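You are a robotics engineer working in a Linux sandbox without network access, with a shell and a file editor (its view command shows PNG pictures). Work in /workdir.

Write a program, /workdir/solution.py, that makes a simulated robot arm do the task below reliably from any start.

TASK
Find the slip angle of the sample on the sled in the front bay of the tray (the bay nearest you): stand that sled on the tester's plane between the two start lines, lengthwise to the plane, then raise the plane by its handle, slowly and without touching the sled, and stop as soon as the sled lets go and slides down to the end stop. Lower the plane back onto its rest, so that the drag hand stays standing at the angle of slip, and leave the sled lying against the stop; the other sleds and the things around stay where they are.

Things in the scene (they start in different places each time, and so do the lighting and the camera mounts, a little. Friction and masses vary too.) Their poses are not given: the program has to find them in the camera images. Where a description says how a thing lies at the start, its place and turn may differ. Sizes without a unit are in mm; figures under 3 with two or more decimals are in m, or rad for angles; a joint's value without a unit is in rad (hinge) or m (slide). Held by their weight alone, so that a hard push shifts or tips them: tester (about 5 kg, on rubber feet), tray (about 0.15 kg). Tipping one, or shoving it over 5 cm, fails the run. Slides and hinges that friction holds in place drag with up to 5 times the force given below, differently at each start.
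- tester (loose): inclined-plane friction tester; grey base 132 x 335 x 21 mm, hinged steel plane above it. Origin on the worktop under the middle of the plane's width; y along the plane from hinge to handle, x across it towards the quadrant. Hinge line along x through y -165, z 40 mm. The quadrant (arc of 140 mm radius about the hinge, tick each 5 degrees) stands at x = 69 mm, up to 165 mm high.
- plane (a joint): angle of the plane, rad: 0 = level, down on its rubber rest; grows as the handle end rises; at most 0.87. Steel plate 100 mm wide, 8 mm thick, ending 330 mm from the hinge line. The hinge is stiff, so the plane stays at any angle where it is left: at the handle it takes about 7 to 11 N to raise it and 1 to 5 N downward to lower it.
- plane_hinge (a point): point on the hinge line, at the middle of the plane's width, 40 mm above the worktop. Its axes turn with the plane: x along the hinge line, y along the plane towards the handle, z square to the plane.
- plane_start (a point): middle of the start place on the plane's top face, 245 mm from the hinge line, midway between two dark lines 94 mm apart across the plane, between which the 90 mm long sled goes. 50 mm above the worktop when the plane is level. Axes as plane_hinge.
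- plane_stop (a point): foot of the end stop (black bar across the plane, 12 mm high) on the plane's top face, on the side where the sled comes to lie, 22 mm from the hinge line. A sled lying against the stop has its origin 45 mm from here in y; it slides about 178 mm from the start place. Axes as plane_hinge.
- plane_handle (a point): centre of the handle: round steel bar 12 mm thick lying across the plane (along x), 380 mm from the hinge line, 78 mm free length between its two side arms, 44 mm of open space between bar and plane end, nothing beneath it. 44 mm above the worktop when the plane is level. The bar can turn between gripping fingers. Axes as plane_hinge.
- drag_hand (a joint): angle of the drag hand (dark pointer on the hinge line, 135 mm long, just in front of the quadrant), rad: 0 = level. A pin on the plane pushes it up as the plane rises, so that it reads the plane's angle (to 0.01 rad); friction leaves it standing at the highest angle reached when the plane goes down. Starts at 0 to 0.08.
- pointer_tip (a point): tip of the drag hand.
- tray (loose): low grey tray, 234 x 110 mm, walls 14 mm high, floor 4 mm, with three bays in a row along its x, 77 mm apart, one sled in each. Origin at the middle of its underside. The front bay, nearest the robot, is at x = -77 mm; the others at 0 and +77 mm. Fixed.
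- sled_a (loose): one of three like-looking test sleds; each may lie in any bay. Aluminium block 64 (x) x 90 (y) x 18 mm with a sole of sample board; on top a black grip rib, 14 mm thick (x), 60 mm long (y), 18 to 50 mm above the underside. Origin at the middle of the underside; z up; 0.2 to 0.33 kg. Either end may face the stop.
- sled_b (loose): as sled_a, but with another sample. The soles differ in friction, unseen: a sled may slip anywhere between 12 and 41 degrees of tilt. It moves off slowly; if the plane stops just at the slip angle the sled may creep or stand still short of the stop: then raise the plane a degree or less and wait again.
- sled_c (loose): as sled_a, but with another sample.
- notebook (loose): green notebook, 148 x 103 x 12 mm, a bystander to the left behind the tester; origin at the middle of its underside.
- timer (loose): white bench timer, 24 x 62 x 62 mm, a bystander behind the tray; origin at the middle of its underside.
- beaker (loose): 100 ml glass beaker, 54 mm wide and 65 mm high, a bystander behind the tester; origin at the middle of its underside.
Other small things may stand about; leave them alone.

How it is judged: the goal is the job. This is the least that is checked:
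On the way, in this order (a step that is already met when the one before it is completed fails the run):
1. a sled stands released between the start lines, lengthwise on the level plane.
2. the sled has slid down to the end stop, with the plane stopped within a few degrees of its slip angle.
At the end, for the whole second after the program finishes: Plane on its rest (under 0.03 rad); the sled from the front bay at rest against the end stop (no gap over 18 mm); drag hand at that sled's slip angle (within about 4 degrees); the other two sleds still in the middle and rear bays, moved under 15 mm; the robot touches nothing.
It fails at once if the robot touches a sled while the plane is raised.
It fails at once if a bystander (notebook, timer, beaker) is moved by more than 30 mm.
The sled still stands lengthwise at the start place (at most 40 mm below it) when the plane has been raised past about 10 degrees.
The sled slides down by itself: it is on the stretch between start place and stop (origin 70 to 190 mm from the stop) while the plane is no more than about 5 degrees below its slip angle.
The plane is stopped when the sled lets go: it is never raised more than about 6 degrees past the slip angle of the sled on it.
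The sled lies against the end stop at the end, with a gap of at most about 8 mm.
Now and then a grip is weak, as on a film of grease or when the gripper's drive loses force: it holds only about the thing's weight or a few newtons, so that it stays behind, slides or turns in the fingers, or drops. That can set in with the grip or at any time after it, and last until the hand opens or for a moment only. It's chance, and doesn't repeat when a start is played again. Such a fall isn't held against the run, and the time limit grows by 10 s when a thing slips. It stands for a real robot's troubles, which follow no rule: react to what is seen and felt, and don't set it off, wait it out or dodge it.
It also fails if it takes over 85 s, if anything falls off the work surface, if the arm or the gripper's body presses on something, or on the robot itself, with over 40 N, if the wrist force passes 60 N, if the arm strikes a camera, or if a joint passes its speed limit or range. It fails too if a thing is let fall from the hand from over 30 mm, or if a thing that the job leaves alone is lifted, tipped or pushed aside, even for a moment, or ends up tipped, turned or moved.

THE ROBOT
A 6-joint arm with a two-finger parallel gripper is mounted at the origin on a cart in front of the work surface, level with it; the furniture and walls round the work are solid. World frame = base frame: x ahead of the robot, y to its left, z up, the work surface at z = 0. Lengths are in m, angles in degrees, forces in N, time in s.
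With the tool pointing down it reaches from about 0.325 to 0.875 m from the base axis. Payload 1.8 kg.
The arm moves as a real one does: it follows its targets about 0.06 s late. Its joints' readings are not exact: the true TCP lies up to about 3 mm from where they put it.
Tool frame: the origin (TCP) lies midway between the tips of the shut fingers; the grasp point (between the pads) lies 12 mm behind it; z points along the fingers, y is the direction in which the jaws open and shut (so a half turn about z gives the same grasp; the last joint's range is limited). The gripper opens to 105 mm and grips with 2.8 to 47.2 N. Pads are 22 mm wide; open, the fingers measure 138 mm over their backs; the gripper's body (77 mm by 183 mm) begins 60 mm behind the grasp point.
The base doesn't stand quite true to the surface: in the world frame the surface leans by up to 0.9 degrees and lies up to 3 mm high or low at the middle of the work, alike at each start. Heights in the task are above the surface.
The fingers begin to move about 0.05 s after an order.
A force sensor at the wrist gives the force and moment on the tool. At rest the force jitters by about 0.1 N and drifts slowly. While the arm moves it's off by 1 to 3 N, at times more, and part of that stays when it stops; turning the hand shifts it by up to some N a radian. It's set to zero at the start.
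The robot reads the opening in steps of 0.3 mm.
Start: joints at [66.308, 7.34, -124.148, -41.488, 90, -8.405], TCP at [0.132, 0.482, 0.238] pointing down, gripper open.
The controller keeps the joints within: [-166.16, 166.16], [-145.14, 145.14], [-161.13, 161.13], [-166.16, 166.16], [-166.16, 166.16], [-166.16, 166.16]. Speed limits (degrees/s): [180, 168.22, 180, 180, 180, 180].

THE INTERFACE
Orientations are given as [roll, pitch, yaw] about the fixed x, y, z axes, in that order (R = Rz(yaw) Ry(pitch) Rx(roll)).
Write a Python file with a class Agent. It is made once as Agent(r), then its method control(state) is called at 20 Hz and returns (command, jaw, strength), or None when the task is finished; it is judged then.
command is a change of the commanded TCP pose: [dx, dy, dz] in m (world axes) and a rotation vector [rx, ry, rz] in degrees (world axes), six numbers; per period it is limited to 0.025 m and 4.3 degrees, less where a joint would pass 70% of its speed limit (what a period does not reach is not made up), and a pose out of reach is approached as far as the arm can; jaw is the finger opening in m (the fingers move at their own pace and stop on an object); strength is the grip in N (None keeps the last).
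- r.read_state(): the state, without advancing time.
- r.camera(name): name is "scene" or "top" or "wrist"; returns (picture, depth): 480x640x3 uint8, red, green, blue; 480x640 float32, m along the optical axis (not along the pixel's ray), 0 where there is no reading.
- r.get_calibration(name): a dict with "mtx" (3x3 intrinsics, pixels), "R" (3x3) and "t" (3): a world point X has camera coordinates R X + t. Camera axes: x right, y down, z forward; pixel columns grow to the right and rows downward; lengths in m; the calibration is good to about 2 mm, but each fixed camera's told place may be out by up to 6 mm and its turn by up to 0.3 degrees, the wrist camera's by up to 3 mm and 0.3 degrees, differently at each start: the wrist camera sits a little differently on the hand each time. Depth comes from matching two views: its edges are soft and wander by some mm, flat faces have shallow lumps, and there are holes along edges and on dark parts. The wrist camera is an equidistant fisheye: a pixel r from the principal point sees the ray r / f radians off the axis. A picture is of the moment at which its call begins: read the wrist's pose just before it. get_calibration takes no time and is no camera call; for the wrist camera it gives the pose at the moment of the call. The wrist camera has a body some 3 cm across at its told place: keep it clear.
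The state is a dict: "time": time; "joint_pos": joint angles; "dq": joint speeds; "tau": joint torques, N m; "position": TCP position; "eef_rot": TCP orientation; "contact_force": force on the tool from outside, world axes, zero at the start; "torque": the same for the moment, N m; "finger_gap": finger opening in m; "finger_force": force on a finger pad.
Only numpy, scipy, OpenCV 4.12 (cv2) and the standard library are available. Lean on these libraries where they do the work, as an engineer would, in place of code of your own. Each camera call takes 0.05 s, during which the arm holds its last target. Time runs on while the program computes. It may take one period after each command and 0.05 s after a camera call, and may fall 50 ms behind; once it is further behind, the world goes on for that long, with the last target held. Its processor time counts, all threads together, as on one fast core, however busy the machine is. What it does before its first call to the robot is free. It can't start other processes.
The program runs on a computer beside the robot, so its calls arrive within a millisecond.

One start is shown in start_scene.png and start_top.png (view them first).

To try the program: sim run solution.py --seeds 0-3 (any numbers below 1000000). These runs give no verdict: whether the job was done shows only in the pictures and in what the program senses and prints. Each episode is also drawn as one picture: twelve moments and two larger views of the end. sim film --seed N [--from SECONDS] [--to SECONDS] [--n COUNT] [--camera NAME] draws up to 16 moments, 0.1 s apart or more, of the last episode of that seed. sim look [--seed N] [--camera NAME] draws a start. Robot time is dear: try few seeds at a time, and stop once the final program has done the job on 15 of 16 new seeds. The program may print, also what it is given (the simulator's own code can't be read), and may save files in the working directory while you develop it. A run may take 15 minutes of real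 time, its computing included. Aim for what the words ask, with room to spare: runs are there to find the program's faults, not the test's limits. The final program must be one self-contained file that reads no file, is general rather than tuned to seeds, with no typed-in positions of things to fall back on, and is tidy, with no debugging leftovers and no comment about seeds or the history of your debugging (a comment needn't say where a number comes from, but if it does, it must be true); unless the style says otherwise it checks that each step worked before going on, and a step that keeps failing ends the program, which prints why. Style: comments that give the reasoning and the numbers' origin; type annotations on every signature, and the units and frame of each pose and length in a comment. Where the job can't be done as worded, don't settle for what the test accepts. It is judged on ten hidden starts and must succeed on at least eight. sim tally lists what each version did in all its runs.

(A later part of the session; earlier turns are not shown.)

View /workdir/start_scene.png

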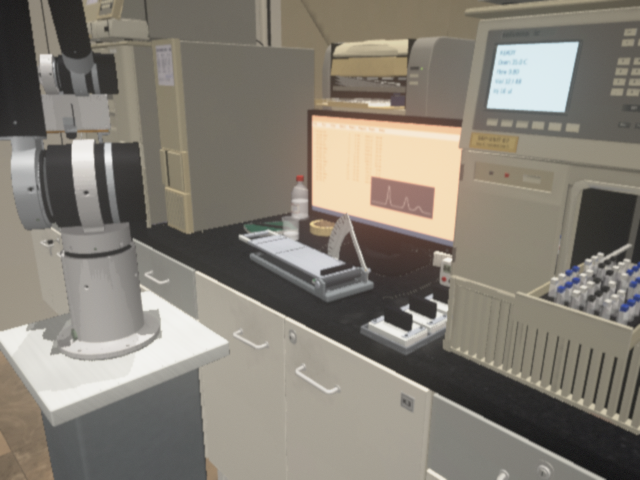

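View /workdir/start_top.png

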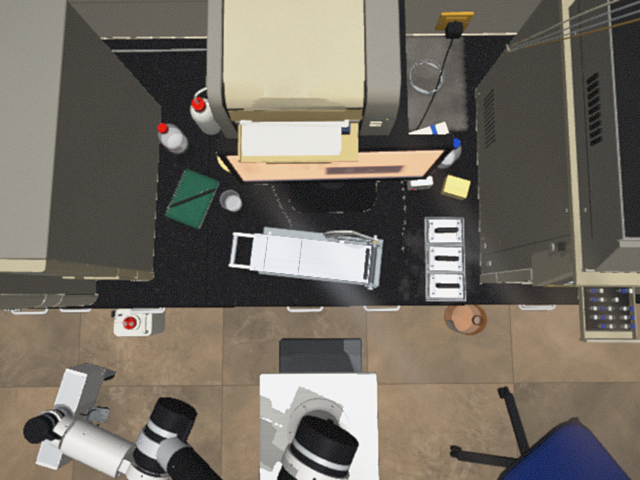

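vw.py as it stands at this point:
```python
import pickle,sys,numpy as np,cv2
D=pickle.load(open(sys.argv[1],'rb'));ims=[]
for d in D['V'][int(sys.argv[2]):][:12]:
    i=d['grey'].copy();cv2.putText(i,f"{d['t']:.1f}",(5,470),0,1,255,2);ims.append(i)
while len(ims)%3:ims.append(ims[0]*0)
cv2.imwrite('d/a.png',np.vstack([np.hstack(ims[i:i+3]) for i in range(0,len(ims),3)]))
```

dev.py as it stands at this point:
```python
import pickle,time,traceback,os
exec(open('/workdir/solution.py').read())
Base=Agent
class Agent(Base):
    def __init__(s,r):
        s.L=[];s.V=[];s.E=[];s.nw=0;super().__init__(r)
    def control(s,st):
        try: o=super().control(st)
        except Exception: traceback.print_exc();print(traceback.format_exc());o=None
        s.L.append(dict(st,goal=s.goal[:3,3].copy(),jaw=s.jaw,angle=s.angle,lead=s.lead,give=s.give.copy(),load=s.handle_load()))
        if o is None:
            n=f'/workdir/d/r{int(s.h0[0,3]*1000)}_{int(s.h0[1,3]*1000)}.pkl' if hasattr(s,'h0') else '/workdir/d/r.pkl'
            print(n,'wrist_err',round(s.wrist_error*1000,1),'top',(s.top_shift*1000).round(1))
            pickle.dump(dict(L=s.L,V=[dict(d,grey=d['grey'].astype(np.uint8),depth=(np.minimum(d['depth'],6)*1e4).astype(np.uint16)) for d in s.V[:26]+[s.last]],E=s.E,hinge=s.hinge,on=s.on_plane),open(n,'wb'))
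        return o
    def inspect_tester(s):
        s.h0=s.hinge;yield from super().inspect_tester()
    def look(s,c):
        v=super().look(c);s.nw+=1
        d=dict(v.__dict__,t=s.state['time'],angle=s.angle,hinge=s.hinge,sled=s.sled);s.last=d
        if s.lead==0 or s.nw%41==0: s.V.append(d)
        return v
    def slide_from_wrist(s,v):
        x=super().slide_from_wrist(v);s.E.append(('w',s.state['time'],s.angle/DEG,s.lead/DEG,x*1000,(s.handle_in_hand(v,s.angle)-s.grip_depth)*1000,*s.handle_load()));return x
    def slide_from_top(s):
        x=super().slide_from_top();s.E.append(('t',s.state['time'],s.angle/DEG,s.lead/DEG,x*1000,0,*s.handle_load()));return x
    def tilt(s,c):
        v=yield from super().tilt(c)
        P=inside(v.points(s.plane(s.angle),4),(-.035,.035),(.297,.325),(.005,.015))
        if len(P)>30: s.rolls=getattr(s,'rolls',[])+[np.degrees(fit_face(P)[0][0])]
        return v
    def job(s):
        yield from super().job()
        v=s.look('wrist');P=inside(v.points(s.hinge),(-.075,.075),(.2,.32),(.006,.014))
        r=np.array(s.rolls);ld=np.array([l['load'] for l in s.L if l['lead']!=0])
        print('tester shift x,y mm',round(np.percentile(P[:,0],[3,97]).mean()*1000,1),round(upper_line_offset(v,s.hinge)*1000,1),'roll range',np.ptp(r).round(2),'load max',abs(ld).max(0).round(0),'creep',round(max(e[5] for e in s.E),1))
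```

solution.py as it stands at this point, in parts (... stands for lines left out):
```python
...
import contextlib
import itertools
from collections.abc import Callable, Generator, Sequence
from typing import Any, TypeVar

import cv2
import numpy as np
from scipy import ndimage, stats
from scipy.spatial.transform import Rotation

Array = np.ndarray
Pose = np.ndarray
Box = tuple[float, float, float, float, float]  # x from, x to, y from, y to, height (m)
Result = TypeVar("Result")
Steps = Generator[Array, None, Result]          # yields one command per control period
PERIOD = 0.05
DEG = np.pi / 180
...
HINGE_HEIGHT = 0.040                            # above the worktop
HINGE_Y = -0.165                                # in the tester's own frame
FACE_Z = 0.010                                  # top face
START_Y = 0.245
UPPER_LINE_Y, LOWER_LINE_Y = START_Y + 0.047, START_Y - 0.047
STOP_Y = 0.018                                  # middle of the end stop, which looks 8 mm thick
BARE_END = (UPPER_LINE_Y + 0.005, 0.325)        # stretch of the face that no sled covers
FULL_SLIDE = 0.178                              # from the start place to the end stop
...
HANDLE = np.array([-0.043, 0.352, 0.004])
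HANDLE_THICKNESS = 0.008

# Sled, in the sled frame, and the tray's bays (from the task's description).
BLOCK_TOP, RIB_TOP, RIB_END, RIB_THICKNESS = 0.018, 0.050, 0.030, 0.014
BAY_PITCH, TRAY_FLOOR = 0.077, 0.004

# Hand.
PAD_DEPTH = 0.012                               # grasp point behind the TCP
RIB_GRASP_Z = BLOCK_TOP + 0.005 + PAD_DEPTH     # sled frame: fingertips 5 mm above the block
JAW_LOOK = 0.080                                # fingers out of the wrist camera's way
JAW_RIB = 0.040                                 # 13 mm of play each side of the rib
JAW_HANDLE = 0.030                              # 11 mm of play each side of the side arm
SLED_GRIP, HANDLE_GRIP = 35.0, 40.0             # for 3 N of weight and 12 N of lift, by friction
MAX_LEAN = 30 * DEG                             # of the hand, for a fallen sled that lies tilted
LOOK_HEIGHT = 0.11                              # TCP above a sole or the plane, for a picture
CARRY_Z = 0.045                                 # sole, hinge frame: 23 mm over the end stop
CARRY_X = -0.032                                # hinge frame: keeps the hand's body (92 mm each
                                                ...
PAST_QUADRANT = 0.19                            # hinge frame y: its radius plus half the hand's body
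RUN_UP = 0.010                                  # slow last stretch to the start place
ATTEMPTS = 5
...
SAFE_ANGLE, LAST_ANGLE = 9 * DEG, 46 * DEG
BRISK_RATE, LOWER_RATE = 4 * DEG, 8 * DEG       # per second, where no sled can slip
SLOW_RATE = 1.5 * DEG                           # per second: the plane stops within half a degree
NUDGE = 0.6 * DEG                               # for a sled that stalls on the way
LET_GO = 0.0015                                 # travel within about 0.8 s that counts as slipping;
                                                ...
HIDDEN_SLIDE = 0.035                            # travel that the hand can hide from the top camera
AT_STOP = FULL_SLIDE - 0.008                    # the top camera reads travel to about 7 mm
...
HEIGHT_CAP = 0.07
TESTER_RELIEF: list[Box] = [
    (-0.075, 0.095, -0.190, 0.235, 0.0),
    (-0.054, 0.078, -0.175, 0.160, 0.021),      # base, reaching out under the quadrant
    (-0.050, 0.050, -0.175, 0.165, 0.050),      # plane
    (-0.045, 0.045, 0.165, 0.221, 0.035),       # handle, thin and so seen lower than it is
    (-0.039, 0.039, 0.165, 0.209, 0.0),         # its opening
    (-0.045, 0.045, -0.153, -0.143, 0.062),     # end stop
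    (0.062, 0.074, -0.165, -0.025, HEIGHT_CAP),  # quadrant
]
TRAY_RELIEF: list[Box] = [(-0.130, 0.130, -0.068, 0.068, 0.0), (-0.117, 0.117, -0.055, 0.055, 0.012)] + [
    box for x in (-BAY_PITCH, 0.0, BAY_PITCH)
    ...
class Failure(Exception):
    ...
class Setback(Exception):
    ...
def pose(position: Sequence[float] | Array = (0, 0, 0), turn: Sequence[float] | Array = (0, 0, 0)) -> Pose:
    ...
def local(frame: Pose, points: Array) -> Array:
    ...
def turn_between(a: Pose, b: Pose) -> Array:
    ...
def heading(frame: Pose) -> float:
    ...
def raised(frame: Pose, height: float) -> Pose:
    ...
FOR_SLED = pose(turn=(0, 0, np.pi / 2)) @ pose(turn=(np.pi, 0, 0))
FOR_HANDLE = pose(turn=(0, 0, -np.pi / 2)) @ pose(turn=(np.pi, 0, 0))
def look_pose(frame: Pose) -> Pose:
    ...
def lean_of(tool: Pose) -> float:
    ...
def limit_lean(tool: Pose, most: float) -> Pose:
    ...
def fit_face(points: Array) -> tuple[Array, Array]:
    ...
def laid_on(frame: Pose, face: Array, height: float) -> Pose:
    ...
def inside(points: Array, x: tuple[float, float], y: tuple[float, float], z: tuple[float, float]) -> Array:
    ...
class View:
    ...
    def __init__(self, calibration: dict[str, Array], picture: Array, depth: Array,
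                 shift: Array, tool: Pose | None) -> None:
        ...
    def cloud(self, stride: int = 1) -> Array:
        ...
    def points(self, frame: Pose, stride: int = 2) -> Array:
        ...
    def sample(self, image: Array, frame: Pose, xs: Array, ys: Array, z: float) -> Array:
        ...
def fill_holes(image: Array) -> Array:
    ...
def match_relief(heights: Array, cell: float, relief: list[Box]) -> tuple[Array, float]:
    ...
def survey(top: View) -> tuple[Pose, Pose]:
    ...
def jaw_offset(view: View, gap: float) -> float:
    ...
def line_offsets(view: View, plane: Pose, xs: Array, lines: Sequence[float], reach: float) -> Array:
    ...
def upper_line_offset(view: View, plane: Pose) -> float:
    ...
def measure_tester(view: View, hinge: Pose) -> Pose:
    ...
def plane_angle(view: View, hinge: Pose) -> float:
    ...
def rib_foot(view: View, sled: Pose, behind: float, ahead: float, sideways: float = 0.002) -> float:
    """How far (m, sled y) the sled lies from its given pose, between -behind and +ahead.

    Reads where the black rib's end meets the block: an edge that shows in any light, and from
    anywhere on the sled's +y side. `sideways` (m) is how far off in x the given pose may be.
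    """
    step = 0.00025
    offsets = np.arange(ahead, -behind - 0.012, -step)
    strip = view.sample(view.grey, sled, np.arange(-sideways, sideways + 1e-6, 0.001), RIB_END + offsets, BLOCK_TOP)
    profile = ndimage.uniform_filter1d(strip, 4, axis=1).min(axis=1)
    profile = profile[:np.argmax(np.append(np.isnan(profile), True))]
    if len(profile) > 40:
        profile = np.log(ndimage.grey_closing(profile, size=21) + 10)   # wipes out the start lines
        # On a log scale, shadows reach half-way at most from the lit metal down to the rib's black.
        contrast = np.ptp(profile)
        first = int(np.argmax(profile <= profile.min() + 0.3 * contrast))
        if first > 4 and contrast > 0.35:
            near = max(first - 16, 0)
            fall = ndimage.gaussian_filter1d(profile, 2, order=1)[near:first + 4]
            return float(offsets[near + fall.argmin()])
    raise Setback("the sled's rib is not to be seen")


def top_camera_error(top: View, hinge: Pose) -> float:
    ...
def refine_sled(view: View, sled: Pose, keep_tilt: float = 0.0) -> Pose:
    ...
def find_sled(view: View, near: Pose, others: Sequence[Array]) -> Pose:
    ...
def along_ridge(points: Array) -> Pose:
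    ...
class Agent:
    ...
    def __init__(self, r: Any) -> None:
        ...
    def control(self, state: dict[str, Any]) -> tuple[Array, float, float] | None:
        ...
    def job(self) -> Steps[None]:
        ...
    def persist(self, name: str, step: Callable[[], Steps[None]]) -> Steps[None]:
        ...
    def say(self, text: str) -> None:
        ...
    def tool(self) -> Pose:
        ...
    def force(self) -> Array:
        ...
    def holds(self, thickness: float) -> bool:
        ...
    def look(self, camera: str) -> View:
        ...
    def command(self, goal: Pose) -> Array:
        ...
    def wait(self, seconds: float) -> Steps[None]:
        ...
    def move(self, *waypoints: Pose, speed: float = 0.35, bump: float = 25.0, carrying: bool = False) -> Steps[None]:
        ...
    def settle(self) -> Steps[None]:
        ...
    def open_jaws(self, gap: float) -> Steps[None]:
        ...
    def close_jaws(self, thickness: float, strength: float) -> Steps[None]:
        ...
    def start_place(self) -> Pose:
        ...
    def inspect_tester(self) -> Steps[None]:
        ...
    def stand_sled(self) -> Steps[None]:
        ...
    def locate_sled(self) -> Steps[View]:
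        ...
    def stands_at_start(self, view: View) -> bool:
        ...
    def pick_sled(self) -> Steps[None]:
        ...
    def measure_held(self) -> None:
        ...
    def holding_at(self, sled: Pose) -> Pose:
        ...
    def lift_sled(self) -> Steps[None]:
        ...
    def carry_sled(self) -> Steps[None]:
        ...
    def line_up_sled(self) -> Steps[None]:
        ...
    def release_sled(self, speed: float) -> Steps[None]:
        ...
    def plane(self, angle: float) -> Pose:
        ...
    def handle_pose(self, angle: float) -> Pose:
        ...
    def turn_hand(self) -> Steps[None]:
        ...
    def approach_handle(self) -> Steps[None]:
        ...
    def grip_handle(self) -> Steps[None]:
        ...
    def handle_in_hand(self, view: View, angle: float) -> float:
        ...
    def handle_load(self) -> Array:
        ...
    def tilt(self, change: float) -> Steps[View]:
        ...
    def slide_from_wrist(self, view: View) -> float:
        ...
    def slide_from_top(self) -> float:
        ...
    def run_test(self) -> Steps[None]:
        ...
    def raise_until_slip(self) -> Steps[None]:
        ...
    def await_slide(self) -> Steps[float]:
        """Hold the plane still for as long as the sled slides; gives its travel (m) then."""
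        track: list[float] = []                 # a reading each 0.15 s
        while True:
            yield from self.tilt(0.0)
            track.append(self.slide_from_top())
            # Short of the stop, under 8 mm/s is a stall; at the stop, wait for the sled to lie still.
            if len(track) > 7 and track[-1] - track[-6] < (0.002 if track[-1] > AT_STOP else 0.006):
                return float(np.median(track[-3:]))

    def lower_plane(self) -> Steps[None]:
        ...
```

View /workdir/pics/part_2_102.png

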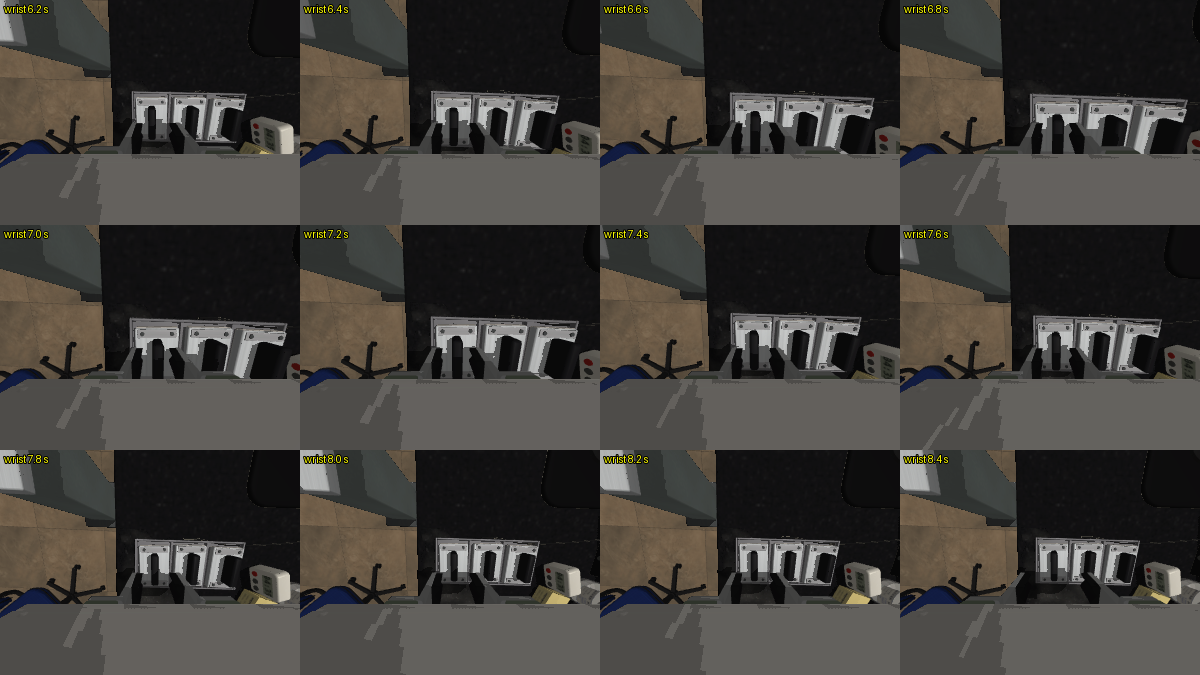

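```bash
cd /workdir; python3 - <<'E'
s=open('solution.py').read()
a="RIB_GRASP_Z = BLOCK_TOP + 0.005 + PAD_DEPTH     # sled frame: fingertips 5 mm above the block\n"
assert a in s
s=s.replace(a,"RIB_GRASP_Z = BLOCK_TOP + 0.009 + PAD_DEPTH     # sled frame: fingertips 9 mm above the block, twice\n                                                # the camera's error plus the arm's overshoot\n")
open('solution.py','w').write(s)
E
sim run solution.py --seeds 200-207 | grep -v drawn
```

```text
seed 200: ran (50.14 s, 0.59 s of it while the program computed)
  peaks (forces smoothed over 0.04 s; joint_speed as a share of its limit): {'wrist_N': 24.44, 'joint_speed': 0.45}
  printed:
     16.1 s  the sled stands +0.1 mm along and +0.4 mm across from the start place
     39.7 s  the sled moves at 27.5 degrees
     48.8 s  done: the slip angle is 27.7 degrees
seed 201: ran (71.51 s, 0.56 s of it while the program computed)
  peaks (forces smoothed over 0.04 s; joint_speed as a share of its limit): {'wrist_N': 18.83, 'joint_speed': 0.45}
  printed:
     16.0 s  the sled stands +0.2 mm along and +0.5 mm across from the start place
     39.5 s  the sled moves at 27.3 degrees
     41.3 s  the sled moves at 27.9 degrees
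     43.0 s  the sled moves at 28.6 degrees
     44.8 s  the sled moves at 29.5 degrees
     47.2 s  the sled moves at 31.3 degrees
     48.8 s  the sled moves at 31.7 degrees
     50.7 s  the sled moves at 32.8 degrees
     52.6 s  the sled moves at 34.0 degrees
     54.5 s  the sled moves at 34.7 degrees
     56.4 s  the sled moves at 35.7 degrees
     58.3 s  the sled moves at 36.7 degrees
     60.3 s  the sled moves at 37.8 degrees
     70.2 s  done: the slip angle is 38.2 degrees
seed 202: ran (58.33 s, 0.43 s of it while the program computed)
  peaks (forces smoothed over 0.04 s; joint_speed as a share of its limit): {'wrist_N': 20.26, 'joint_speed': 0.45}
  printed:
     16.5 s  the sled stands +0.1 mm along and +0.2 mm across from the start place
     46.6 s  the sled moves at 36.3 degrees
     57.0 s  done: the slip angle is 36.4 degrees
seed 203: ran (43.88 s, 0.48 s of it while the program computed)
  peaks (forces smoothed over 0.04 s; joint_speed as a share of its limit): {'wrist_N': 29.72, 'joint_speed': 0.45}
  printed:
     16.7 s  the sled stands +0.6 mm along and +0.4 mm across from the start place
     34.2 s  the sled moves at 19.3 degrees
     42.5 s  done: the slip angle is 19.6 degrees
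seed 204: ran (44.46 s, 0.51 s of it while the program computed)
  peaks (forces smoothed over 0.04 s; joint_speed as a share of its limit): {'wrist_N': 26.88, 'joint_speed': 0.45}
  printed:
     16.5 s  the sled stands +0.1 mm along and +0.8 mm across from the start place
     34.9 s  the sled moves at 20.3 degrees
     43.1 s  done: the slip angle is 20.6 degrees
seed 205: ran (51.08 s, 0.42 s of it while the program computed)
  peaks (forces smoothed over 0.04 s; joint_speed as a share of its limit): {'wrist_N': 22.94, 'joint_speed': 0.45}
  printed:
     16.6 s  the sled stands -0.0 mm along and +0.8 mm across from the start place
     40.4 s  the sled moves at 27.9 degrees
     49.7 s  done: the slip angle is 28.1 degrees
seed 206: ran (44.07 s, 0.37 s of it while the program computed)
  peaks (forces smoothed over 0.04 s; joint_speed as a share of its limit): {'wrist_N': 29.59, 'joint_speed': 0.45}
  printed:
     16.0 s  the sled stands +0.4 mm along and +0.6 mm across from the start place
     34.3 s  the sled moves at 20.0 degrees
     42.7 s  done: the slip angle is 20.3 degrees
seed 207: ran (58.37 s, 0.37 s of it while the program computed)
  peaks (forces smoothed over 0.04 s; joint_speed as a share of its limit): {'wrist_N': 29.63, 'joint_speed': 0.45}
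  printed:
     17.1 s  the sled stands +0.2 mm along and +0.3 mm across from the start place
     46.8 s  the sled moves at 36.0 degrees
     57.0 s  done: the slip angle is 36.1 degrees
8 run
```

```bash
cd /workdir; sed 's/s.nw%41==0/(s.angle>26*DEG and s.nw%17==0)/; s/if s.lead==0 or/if/' dev.py > dev2.py; sim run dev2.py --seeds 201 | tee d/o.txt; f=$(grep -o '/workdir/d/r[-0-9_]*.pkl' d/o.txt); python3 - $f <<'E'
import pickle,sys
D=pickle.load(open(sys.argv[1],'rb'))
print([(e[0],round(e[2],1),round(e[4],1)) for e in D['E'] if e[2]>26 and not(e[0]=='t' and e[4]==35)].__repr__().replace('np.float64',''))
E
python3 vw.py $f 0
```

View /workdir/d/a.png

```text
seed 201: ran (74.53 s, 0.43 s of it while the program computed)
  peaks (forces smoothed over 0.04 s; joint_speed as a share of its limit): {'wrist_N': 17.78, 'joint_speed': 0.45}
  printed:
     15.8 s  the sled stands -0.1 mm along and +1.1 mm across from the start place
     39.6 s  the sled moves at 27.6 degrees
     41.2 s  the sled moves at 28.0 degrees
     43.1 s  the sled moves at 29.0 degrees
     44.8 s  the sled moves at 29.9 degrees
     46.4 s  the sled moves at 30.3 degrees
     48.0 s  the sled moves at 30.9 degrees
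     49.6 s  the sled moves at 31.7 degrees
     51.4 s  the sled moves at 32.5 degrees
     53.0 s  the sled moves at 33.1 degrees
     54.6 s  the sled moves at 33.6 degrees
     56.2 s  the sled moves at 34.2 degrees
     58.4 s  the sled moves at 35.4 degrees
     60.0 s  the sled moves at 36.0 degrees
     61.7 s  the sled moves at 36.7 degrees
     63.7 s  the sled moves at 37.7 degrees
     73.1 s  done: the slip angle is 38.1 degrees
    tester shift x,y mm -1.4 0.0 roll range 0.78 load max [16. 13. 15.] creep 3.0
    /workdir/d/r450_-132.pkl wrist_err -0.2 top [ 0.1 -2.   0. ]
seed 201 drawn, picture: /workdir/pics/film_74_201.png
1 run
[('w', 26.1, 0.5), ('w', 26.3, 0.3), ('w', 26.4, 0.5), ('w', 26.6, 0.8), ('w', 26.7, 1.0), ('w', 26.9, 1.0), ('w', 27.0, 1.3), ('w', 27.1, 1.5), ('w', 27.3, 1.8), ('w', 27.4, 1.8), ('w', 27.6, 6.0), ('w', 27.7, 5.3), ('w', 27.7, 6.8), ('w', 27.8, 7.3), ('w', 28.0, 7.5), ('w', 28.2, 6.8), ('w', 28.3, 7.5), ('w', 28.4, 8.3), ('w', 28.6, 7.0), ('w', 28.7, 8.3), ('w', 28.9, 8.0), ('w', 29.0, 9.0), ('w', 29.2, 7.8), ('w', 29.4, 8.3), ('w', 29.6, 9.8), ('w', 29.7, 9.0), ('w', 29.9, 10.3), ('w', 30.0, 9.5), ('w', 30.0, 7.5), ('w', 30.1, 11.3), ('w', 30.3, 11.0), ('w', 30.4, 9.0), ('w', 30.6, 10.0), ('w', 30.8, 11.5), ('w', 30.9, 10.8), ('w', 31.2, 11.3), ('w', 31.3, 13.3), ('w', 31.5, 11.3), ('w', 31.7, 12.8), ('w', 31.8, 12.5), ('w', 31.9, 12.5), ('w', 32.0, 14.5), ('w', 32.2, 13.0), ('w', 32.3, 13.0), ('w', 32.5, 15.5), ('w', 32.6, 14.8), ('w', 32.7, 14.8), ('w', 32.9, 14.3), ('w', 33.1, 13.3), ('w', 33.2, 13.3), ('w', 33.3, 17.3), ('w', 33.5, 17.5), ('w', 33.6, 17.3), ('w', 33.8, 16.3), ('w', 33.9, 18.3), ('w', 34.0, 16.8), ('w', 34.2, 19.3), ('w', 34.3, 18.5), ('w', 34.4, 17.8), ('w', 34.4, 19.0), ('w', 34.5, 17.8), ('w', 34.7, 17.8), ('w', 34.8, 18.8), ('w', 35.0, 18.3), ('w', 35.1, 19.0), ('w', 35.2, 17.0), ('w', 35.4, 20.0), ('w', 35.6, 21.0), ('w', 35.7, 19.3), ('w', 35.8, 20.3), ('w', 36.0, 22.5), ('w', 36.1, 21.5), ('w', 36.3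, 23.0), ('w', 36.4, 22.0), ('w', 36.6, 22.3), ('w', 36.7, 24.0), ('t', 36.9, 38.3), ('w', 36.9, 40.0), ('w', 37.0, 45.3), ('t', 37.7, 100.3), ('t', 37.9, 125.3), ('t', 37.9, 155.5), ('t', 38.1, 182.8), ('t', 38.1, 182.8), ('t', 38.1, 182.8), ('t', 38.1, 182.8), ('t', 38.1, 182.5), ('t', 38.1, 182.5)]
```

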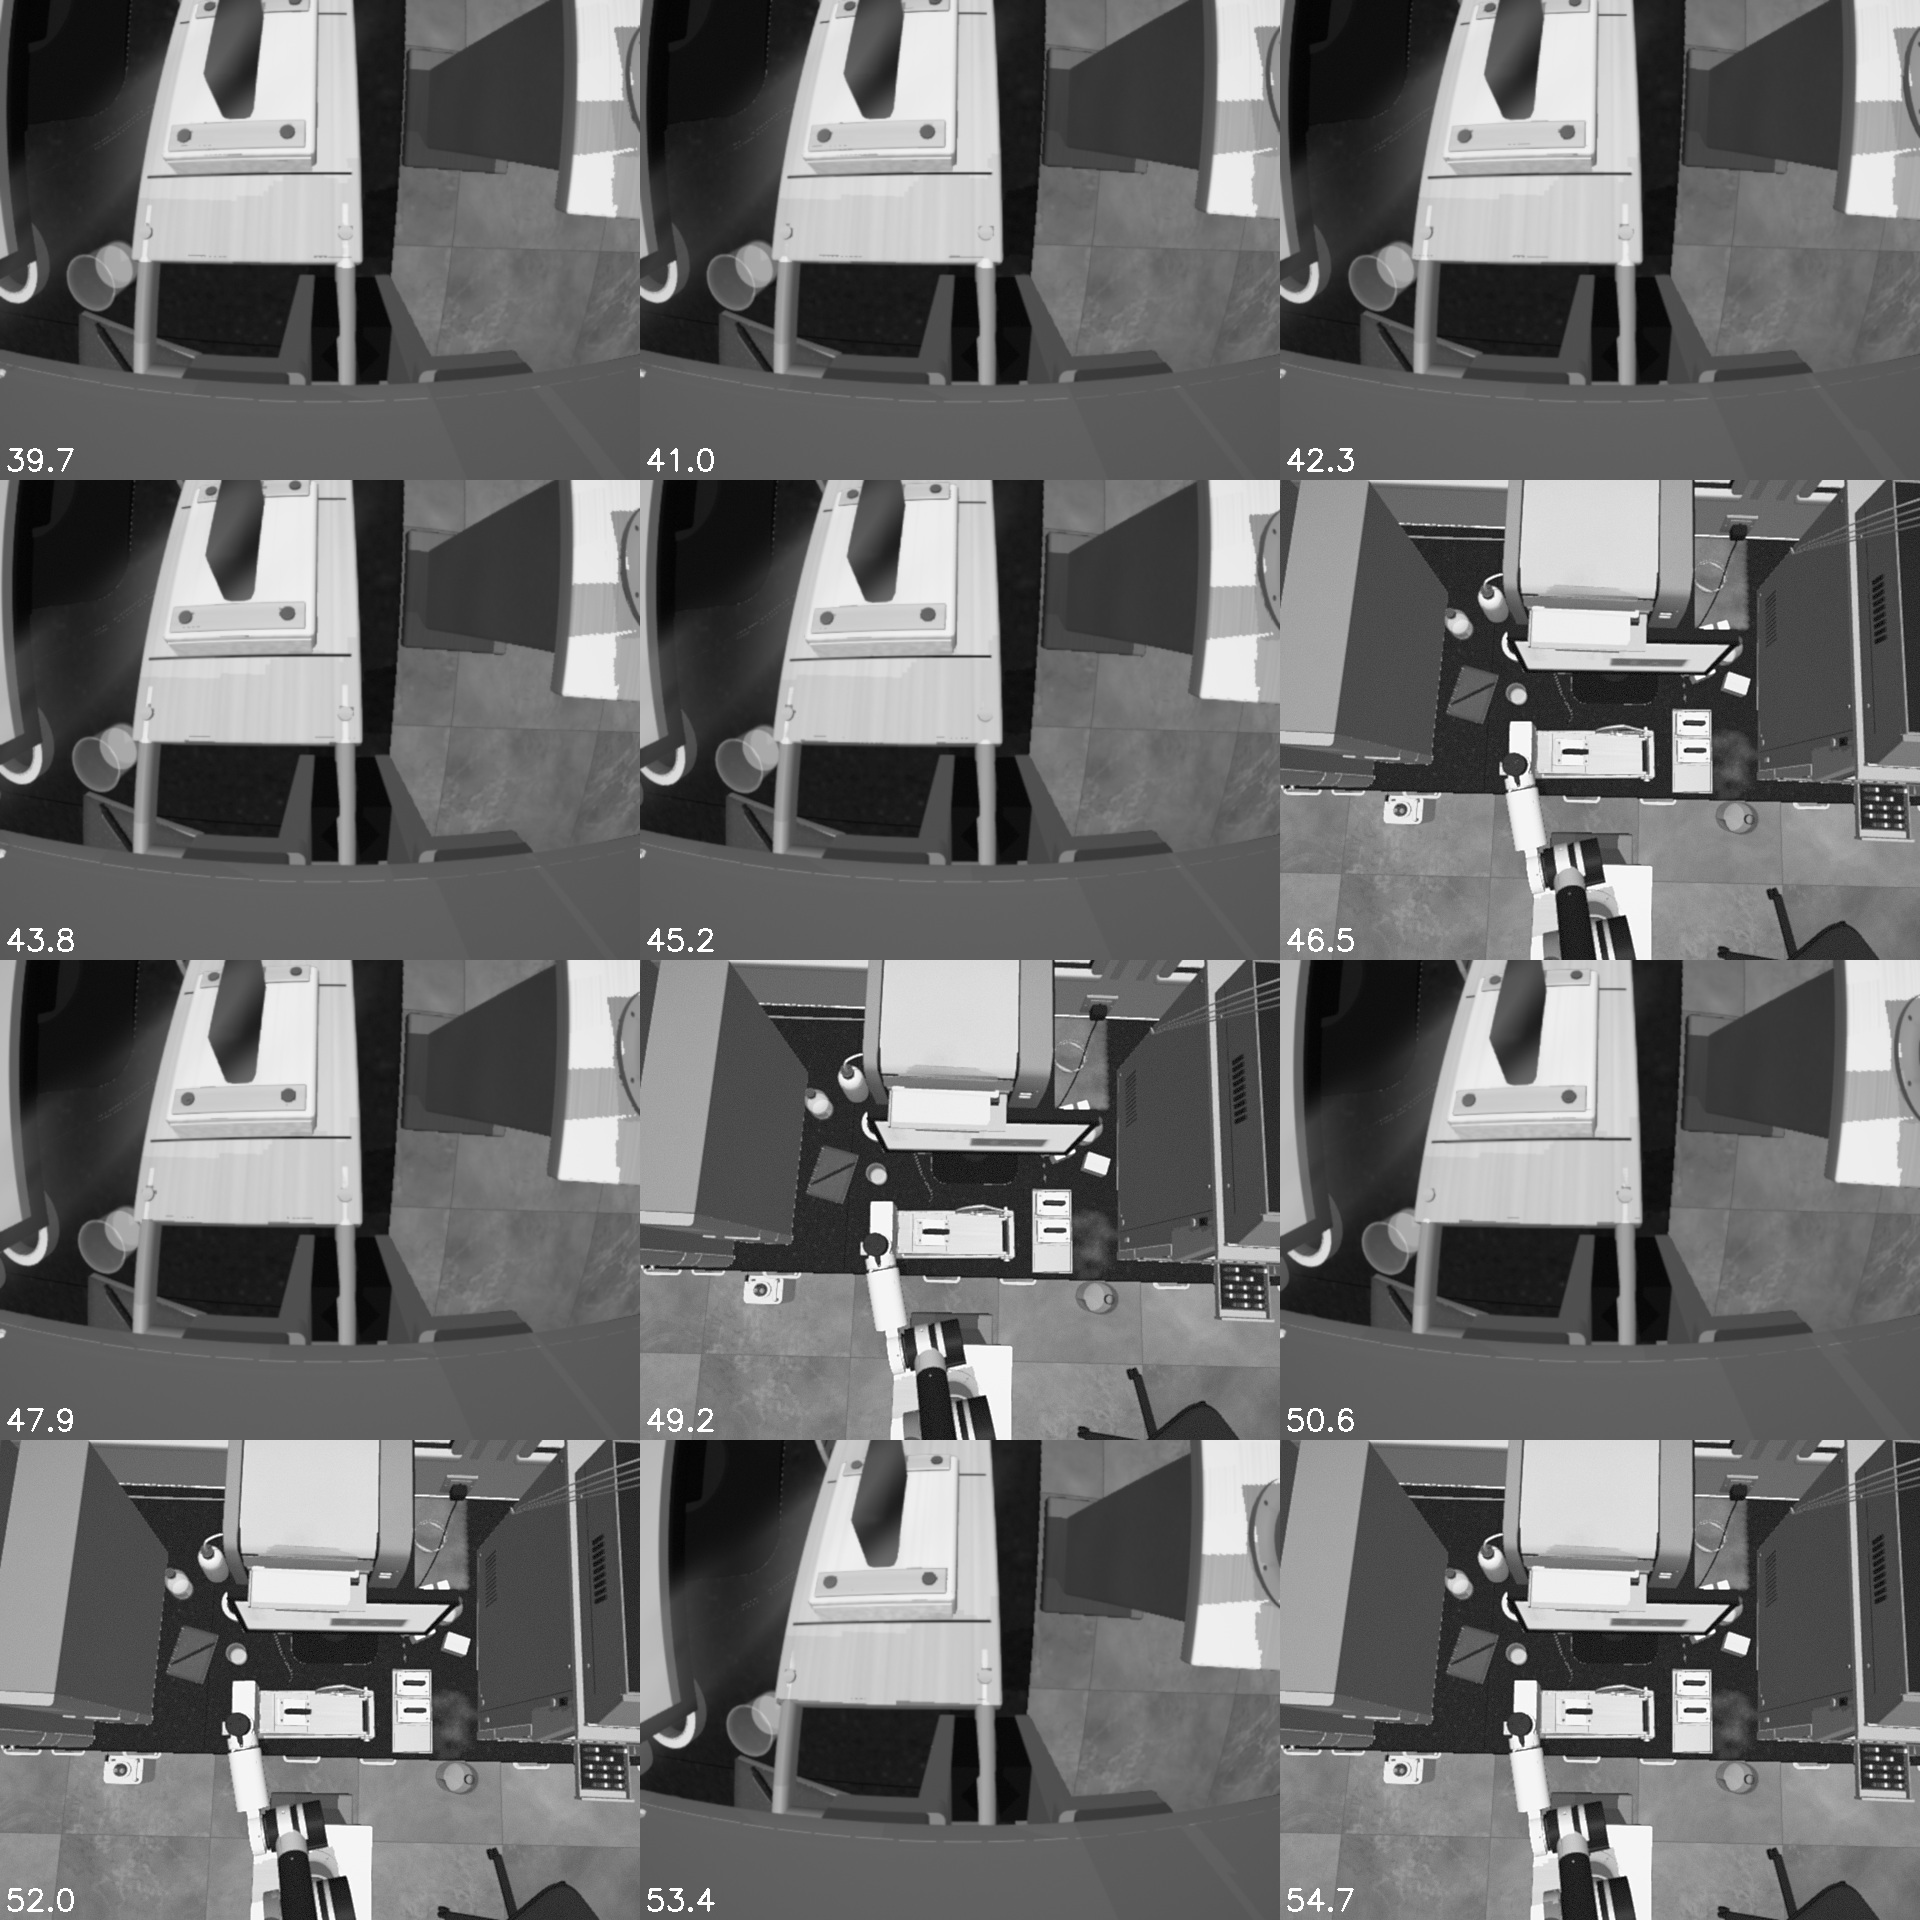

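```bash
cd /workdir; cp solution.py old_sol.py; python3 - <<'E'
s=open('solution.py').read()
def rep(a,b):
    global s
    assert s.count(a)==1,a
    s=s.replace(a,b)
i=s.index("        profile = np.log(ndimage.grey_closing");j=s.index('    raise Setback("the sled\'s rib is not')
s=s[:i]+'''        profile = ndimage.grey_closing(profile, size=21)                # wipes out the start lines
        # On a log scale, shadows reach half-way at most from the lit metal down to the rib's black.
        level = np.log(profile + 10)
        black = int(np.argmax(level <= level.min() + 0.3 * np.ptp(level)))
        # The foot is the last sharp fall on the way there: a shadow's edge comes before it, and
        # glare on the rib fades smoothly.
        fall = -ndimage.gaussian_filter1d(profile, 2, order=1)
        edges, _ = signal.find_peaks(fall, height=fall.max() / 3, prominence=fall.max() / 4)
        edges = edges[edges < black + 8]
        if black > 4 and np.ptp(level) > 0.35 and len(edges) > 0:
            return float(offsets[edges[-1]])
'''+s[j:]
rep("import ndimage, stats","import ndimage, signal, stats")
rep("""fingertips 9 mm above the block, twice
                                                # the camera's error plus the arm's overshoot""","""fingertips 9 mm above the block, as the
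                                                # camera may err by 3 and the arm overshoot by 2""")
rep("""            # Short of the stop, under 8 mm/s is a stall; at the stop, wait for the sled to lie still.
            if len(track) > 7 and track[-1]""","""            if len(track) < 8 or track[-6] <= HIDDEN_SLIDE < track[-1]:
                continue                        # too early to tell its speed
            # Short of the stop, under 8 mm/s is a stall; at the stop, wait for the sled to lie still.
            if track[-1]""")
open('solution.py','w').write(s)
E
cat > an6.py <<'E'
import solution as N, old_sol as O, pickle,glob,numpy as np
from solution import *
def t(f,*a,**k):
    try:return round(f(*a,**k)*1000,1)
    except Exception as e:return None
for f in sorted(glob.glob('d/r*_*.pkl')):
  try:D=pickle.load(open(f,'rb'))
  except Exception:continue
  w=[];tp=[];fs=[]
  for d in D['V']:
    v=View.__new__(View);v.__dict__.update(d);v.grey=d['grey'].astype(np.float32);v.depth=d['depth']/1e4
    if d['tool'] is None:
        if d['t']>5:
            st=d['hinge']@pose(turn=(d['angle'],0,0))@D['on'];tp.append(tuple(t(m.rib_foot,v,st,.193,-.035,sideways=.016) for m in(O,N)))
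    elif d['angle']>.02:
        pl=d['hinge']@pose(turn=(plane_angle(v,d['hinge']),0,0));w.append(tuple(t(m.rib_foot,v,pl@D['on'],.04,.01) for m in(O,N)))
    elif d['t']>4 and np.linalg.norm(d['tool'][:3,3]-d['sled'][:3,3]-(0,0,.11))<.01:
        fs.append(tuple(t(lambda:local(d['sled'],m.find_sled(v,d['sled'],[])[:3,3])[1]) for m in(O,N)))
  print(f,*[str(x).replace('np.float64','') for x in('\n  wrist',w,'\n  top',tp,'\n  find',fs)])
E
python3 an6.py; python3 off.py 2>&1 | sed -n '5,6p;13,14p'
```

```text
d/r411_-170.pkl 
  wrist [(-1.3, -1.0), (-1.8, -1.5), (-2.5, -2.3), (None, None), (None, None)] 
  top [(None, None), (-178.0, -176.0)] 
  find [((-3.5), (-3.2)), ((1.1), (1.1)), ((-0.6), (-0.4))]
d/r426_23.pkl 
  wrist [(-0.5, -0.3), (-0.8, -0.5), (-1.3, -1.0), (None, None)] 
  top [(-179.8, -179.3), (-179.8, -179.3)] 
  find [((3.3), (3.6)), ((-5.4), (-4.9)), ((-0.4), (-0.1))]
d/r438_-15.pkl 
  wrist [(-0.5, -0.3), (-0.8, -0.5), (-1.3, -0.8), (-1.5, -1.3), (-2.5, -2.3), (-3.3, -2.5), (None, None), (None, None)] 
  top [(-178.8, -176.5)] 
  find [((0.4), (0.4)), ((2.0), (2.2)), ((4.4), (4.7)), (None, None), ((-0.2), (-0.2))]
d/r443_-62.pkl 
  wrist [(-0.0, 0.2), (-0.3, -0.3), (-0.8, -0.5), (-1.0, -0.8), (-1.3, -1.0), (-1.3, -1.0), (None, None), (None, None)] 
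  top [] 
  find [((-8.3), (-8.1)), ((3.3), (3.8)), ((-0.5), (-0.2))]
d/r448_-159.pkl 
  wrist [(-1.3, -0.8), (-1.8, -1.3), (-2.3, -1.5), (None, None), (None, None)] 
  top [(-177.3, -176.0)] 
  find [((-4.3), (-4.0)), ((1.7), (1.9)), ((3.7), (3.9)), ((-0.7), (-0.5))]
d/r450_-132.pkl 
  wrist [(-7.8, -0.8), (-7.5, -1.0), (-7.5, -0.8), (-9.0, -0.8), (-6.8, -0.8), (-12.3, -0.8), (-13.0, -1.0), (-17.5, -1.0), (-17.5, -1.3), (-21.0, -1.0), (-23.3, -1.0), (None, None), (None, None)] 
  top [(None, None), (None, None), (None, None), (None, None), (None, None), (None, None), (-38.3, -37.3)] 
  find []
d/r452_-80.pkl 
  wrist [(-0.5, -0.3), (-0.8, -0.5), (-1.3, -1.0), (-1.5, -1.3), (-1.8, -1.5), (-2.5, -2.0), (None, None)] 
  top [(-87.0, -86.3)] 
  find [((-4.6), (-4.1)), ((5.7), (6.2)), ((-0.5), (-0.3))]
d/r453_-212.pkl 
  wrist [(-0.0, 0.2), (-0.3, -0.0), (-1.0, -0.8), (None, None)] 
  top [(-181.5, -181.3)] 
  find [((-2.5), (-2.0)), ((1.7), (2.2)), ((-0.3), (0.2))]
d/r468_-160.pkl 
  wrist [(-0.5, -0.0), (-1.0, -0.5), (-2.8, -2.0), (-3.3, -2.5), (None, None)] 
  top [(-176.8, -176.0)] 
  find [((4.3), (4.5)), ((1.4), (1.9)), ((-27.2), (-26.9)), ((-3.5), (-3.2)), ((0.4), (0.6)), ((-0.8), (-0.5))]
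d/r478_-171.pkl 
  wrist [(-0.8, -0.3), (-1.3, -0.8), (-1.8, -1.3), (None, None)] 
  top [(-178.0, -175.8)] 
  find [((0.1), (0.4)), ((2.1), (2.9)), ((-0.8), (-0.6)), ((-1.0), (-0.8))]
d/r479_21.pkl 
  wrist [(-0.0, 0.2), (-0.5, -0.3), (-4.0, -3.8), (None, None)] 
  top [] 
  find [((-2.5), (-2.2)), ((0.7), (1.0)), ((-0.7), (-0.2))]
[ 0.3972 -0.3578  0.0028] [-1.0065 -0.0112  0.3667] 1.2448658520000002
[ 0.3978 -0.3576  0.0033] [-0.7423 -0.1009 -0.6564] 1.3724418129999996
[ 0.3934 -0.2801  0.0034] [-0.4577  0.2416  3.4034] 0.8637060759999997
[ 0.394  -0.2798  0.0036] [-0.5795  0.2003  3.089 ] 0.6532936710000001
```

```bash
cd /workdir; sed -i 's/^AT_STOP = FULL_SLIDE - 0.008 .*/AT_STOP = FULL_SLIDE - 0.010                    # the top camera may misread travel by several mm/' solution.py; grep -n "^AT_STOP" solution.py; md5sum solution.py; sim run solution.py --seeds 300-307 | grep -v drawn
```

```text
80:AT_STOP = FULL_SLIDE - 0.010                    # the top camera may misread travel by several mm
b2b6cb5402fa490305000379c64b53b0  solution.py
seed 300: ran (57.66 s, 0.41 s of it while the program computed)
  peaks (forces smoothed over 0.04 s; joint_speed as a share of its limit): {'wrist_N': 21.8, 'joint_speed': 0.45}
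  printed:
     16.2 s  the sled stands +0.5 mm along and +1.0 mm across from the start place
     45.7 s  the sled moves at 35.5 degrees
     56.3 s  done: the slip angle is 35.7 degrees
seed 301: ran (50.01 s, 0.46 s of it while the program computed)
  peaks (forces smoothed over 0.04 s; joint_speed as a share of its limit): {'wrist_N': 23.01, 'joint_speed': 0.45}
  printed:
     16.0 s  the sled stands +0.1 mm along and +0.1 mm across from the start place
     39.4 s  the sled moves at 27.4 degrees
     48.7 s  done: the slip angle is 27.5 degrees
seed 302: ran (45.09 s, 0.39 s of it while the program computed)
  peaks (forces smoothed over 0.04 s; joint_speed as a share of its limit): {'wrist_N': 24.8, 'joint_speed': 0.45}
  printed:
     17.1 s  the sled stands +0.7 mm along and +0.7 mm across from the start place
     35.1 s  the sled moves at 19.8 degrees
     43.7 s  done: the slip angle is 19.9 degrees
seed 303: ran (44.08 s, 0.42 s of it while the program computed)
  peaks (forces smoothed over 0.04 s; joint_speed as a share of its limit): {'wrist_N': 24.89, 'joint_speed': 0.45}
  printed:
     16.5 s  the sled stands +0.6 mm along and +1.0 mm across from the start place
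     34.3 s  the sled moves at 19.5 degrees
     42.7 s  done: the slip angle is 19.7 degrees
seed 304: ran (44.13 s, 0.47 s of it while the program computed)
  peaks (forces smoothed over 0.04 s; joint_speed as a share of its limit): {'wrist_N': 28.46, 'joint_speed': 0.45}
  printed:
     16.5 s  the sled stands -0.2 mm along and +1.0 mm across from the start place
     34.2 s  the sled moves at 19.5 degrees
     42.8 s  done: the slip angle is 19.7 degrees
seed 305: ran (51.18 s, 0.48 s of it while the program computed)
  peaks (forces smoothed over 0.04 s; joint_speed as a share of its limit): {'wrist_N': 28.83, 'joint_speed': 0.45}
  printed:
     16.8 s  the sled stands -0.2 mm along and +0.8 mm across from the start place
     40.6 s  the sled moves at 28.0 degrees
     49.8 s  done: the slip angle is 28.4 degrees
seed 306: ran (57.46 s, 0.61 s of it while the program computed)
  peaks (forces smoothed over 0.04 s; joint_speed as a share of its limit): {'wrist_N': 19.95, 'joint_speed': 0.45}
  printed:
     16.6 s  the sled stands +0.2 mm along and +0.8 mm across from the start place
     45.6 s  the sled moves at 34.8 degrees
     56.1 s  done: the slip angle is 35.0 degrees
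seed 307: ran (50.77 s, 0.57 s of it while the program computed)
  peaks (forces smoothed over 0.04 s; joint_speed as a share of its limit): {'wrist_N': 25.97, 'joint_speed': 0.45}
  printed:
     16.4 s  the sled stands +0.2 mm along and +0.5 mm across from the start place
     40.1 s  the sled moves at 27.6 degrees
     49.4 s  done: the slip angle is 27.7 degrees
8 run
```

```bash
cd /workdir; sim run solution.py --seeds 308-315 | grep -v drawn; python3 - <<'E'
import cv2,glob,os,numpy as np
T=[]
for s in range(300,316):
    f=max(glob.glob(f'pics/film_*_{s}.png'),key=os.path.getmtime);i=cv2.imread(f)[675:,600:][165:315,120:470]
    i=cv2.resize(i,None,fx=1.4,fy=1.4,interpolation=2);cv2.putText(i,str(s),(5,20),0,.7,(0,255,255),2);T.append(i)
cv2.imwrite('d/a.png',np.vstack([np.hstack(T[k:k+4]) for k in range(0,16,4)]))
E
```

View /workdir/d/a.png

```text
seed 308: ran (52.08 s, 0.63 s of it while the program computed)
  peaks (forces smoothed over 0.04 s; joint_speed as a share of its limit): {'wrist_N': 20.05, 'joint_speed': 0.45}
  printed:
     17.4 s  the sled stands +0.7 mm along and +0.5 mm across from the start place
     41.5 s  the sled moves at 28.0 degrees
     50.7 s  done: the slip angle is 28.5 degrees
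seed 309: ran (58.82 s, 0.32 s of it while the program computed)
  peaks (forces smoothed over 0.04 s; joint_speed as a share of its limit): {'wrist_N': 19.43, 'joint_speed': 0.45}
  printed:
     16.4 s  the sled stands -0.4 mm along and +0.9 mm across from the start place
     47.1 s  the sled moves at 37.1 degrees
     57.5 s  done: the slip angle is 37.3 degrees
seed 310: ran (43.98 s, 0.57 s of it while the program computed)
  peaks (forces smoothed over 0.04 s; joint_speed as a share of its limit): {'wrist_N': 24.9, 'joint_speed': 0.45}
  printed:
     17.0 s  the sled stands +0.5 mm along and +0.9 mm across from the start place
     34.3 s  the sled moves at 18.8 degrees
     42.6 s  done: the slip angle is 19.0 degrees
seed 311: ran (50.5 s, 0.6 s of it while the program computed)
  peaks (forces smoothed over 0.04 s; joint_speed as a share of its limit): {'wrist_N': 24.83, 'joint_speed': 0.45}
  printed:
     16.4 s  the sled stands +0.4 mm along and +0.3 mm across from the start place
     39.5 s  the sled moves at 27.1 degrees
     49.1 s  done: the slip angle is 27.2 degrees
seed 312: ran (43.35 s, 0.5 s of it while the program computed)
  peaks (forces smoothed over 0.04 s; joint_speed as a share of its limit): {'wrist_N': 27.96, 'joint_speed': 0.45}
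  printed:
     15.9 s  the sled stands +0.5 mm along and +1.1 mm across from the start place
     33.7 s  the sled moves at 19.9 degrees
     42.0 s  done: the slip angle is 20.1 degrees
seed 313: ran (59.58 s, 0.42 s of it while the program computed)
  peaks (forces smoothed over 0.04 s; joint_speed as a share of its limit): {'wrist_N': 18.49, 'joint_speed': 0.45}
  printed:
     17.1 s  the sled stands +0.6 mm along and +0.7 mm across from the start place
     47.9 s  the sled moves at 37.1 degrees
     58.2 s  done: the slip angle is 37.3 degrees
seed 314: ran (58.48 s, 0.47 s of it while the program computed)
  peaks (forces smoothed over 0.04 s; joint_speed as a share of its limit): {'wrist_N': 27.05, 'joint_speed': 0.45}
  printed:
     16.3 s  the sled stands +0.5 mm along and +0.6 mm across from the start place
     30.6 s  the sled moves at 14.7 degrees
     46.9 s  the sled moves at 34.9 degrees
     57.1 s  done: the slip angle is 35.1 degrees
seed 315: ran (58.02 s, 0.72 s of it while the program computed)
  peaks (forces smoothed over 0.04 s; joint_speed as a share of its limit): {'wrist_N': 18.74, 'joint_speed': 0.45}
  printed:
     16.1 s  the sled stands +0.2 mm along and +0.4 mm across from the start place
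     46.1 s  the sled moves at 36.2 degrees
     56.7 s  done: the slip angle is 36.4 degrees
8 run
```

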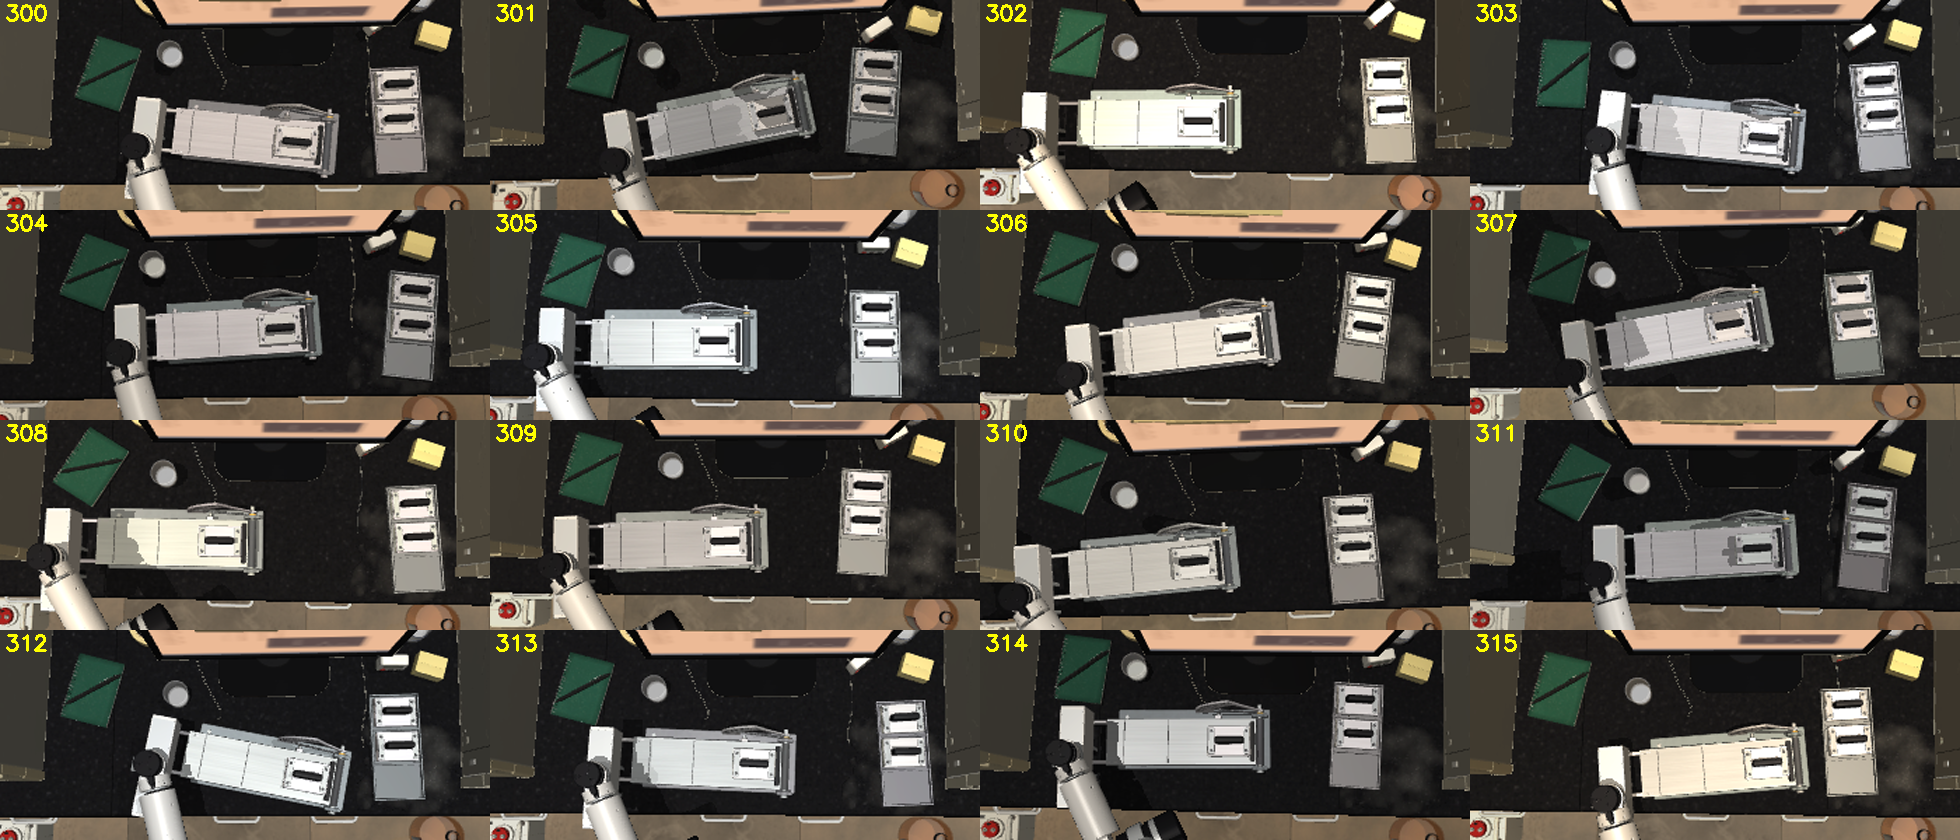

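```bash
cd /workdir; md5sum solution.py; grep -nE "seed|open\(|pickle|debug" solution.py; python3 - <<'E'
import ast
for n in ast.walk(ast.parse(open('solution.py').read())):
    if isinstance(n,ast.FunctionDef) and (n.returns is None or any(a.annotation is None and a.arg!='self' for a in n.args.args)):print('unannotated',n.name)
E
mkdir -p dev && for f in *.py; do [ $f != solution.py ] && mv $f dev/; done; rm -rf d __pycache__; ls; sim tally | tail -25
```

```text
b2b6cb5402fa490305000379c64b53b0  solution.py
dev
pics
solution.py
start_scene.png
start_top.png
versions 1-10: 21 runs
version 11, f1.py: 1 runs, on seeds 8; peak wrist force 62 N, highest fall 12 mm, largest shift of a thing to be left alone 0 mm
version 12, f2.py: 1 runs, on seeds 9; peak wrist force 20 N, highest fall 65 mm, largest shift of a thing to be left alone 0 mm
version 13, cap3.py: 32 runs, on seeds 8-39; peak wrist force 0 N, highest fall 0 mm, largest shift of a thing to be left alone 0 mm
version 14, dev.py: 2 runs, on seeds 25,34; peak wrist force 26 N, highest fall 0 mm, largest shift of a thing to be left alone 0 mm
version 15, dev.py: 1 runs, on seeds 2; peak wrist force 20 N, highest fall 1 mm, largest shift of a thing to be left alone 0 mm
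version 16, f0.py: 1 runs, on seeds 6; peak wrist force 23 N, highest fall 1 mm, largest shift of a thing to be left alone 0 mm
version 17, f1.py: 1 runs, on seeds 8; peak wrist force 31 N, highest fall 0 mm, largest shift of a thing to be left alone 0 mm
version 18, solution.py: 4 runs, on seeds 100-103; peak wrist force 27 N, highest fall 1 mm, largest shift of a thing to be left alone 0 mm
version 19, early.py: 1 runs, on seeds 102; peak wrist force 13 N, highest fall 0 mm, largest shift of a thing to be left alone 0 mm
version 20, solution.py: 8 runs, on seeds 200-207; peak wrist force 30 N, highest fall 2 mm, largest shift of a thing to be left alone 0 mm
version 21, dev2.py: 1 runs, on seeds 201; peak wrist force 18 N, highest fall 1 mm, largest shift of a thing to be left alone 0 mm
version 22, solution.py as it stands: 16 runs, on seeds 300-315; peak wrist force 29 N, highest fall 1 mm, largest shift of a thing to be left alone 0 mm
```

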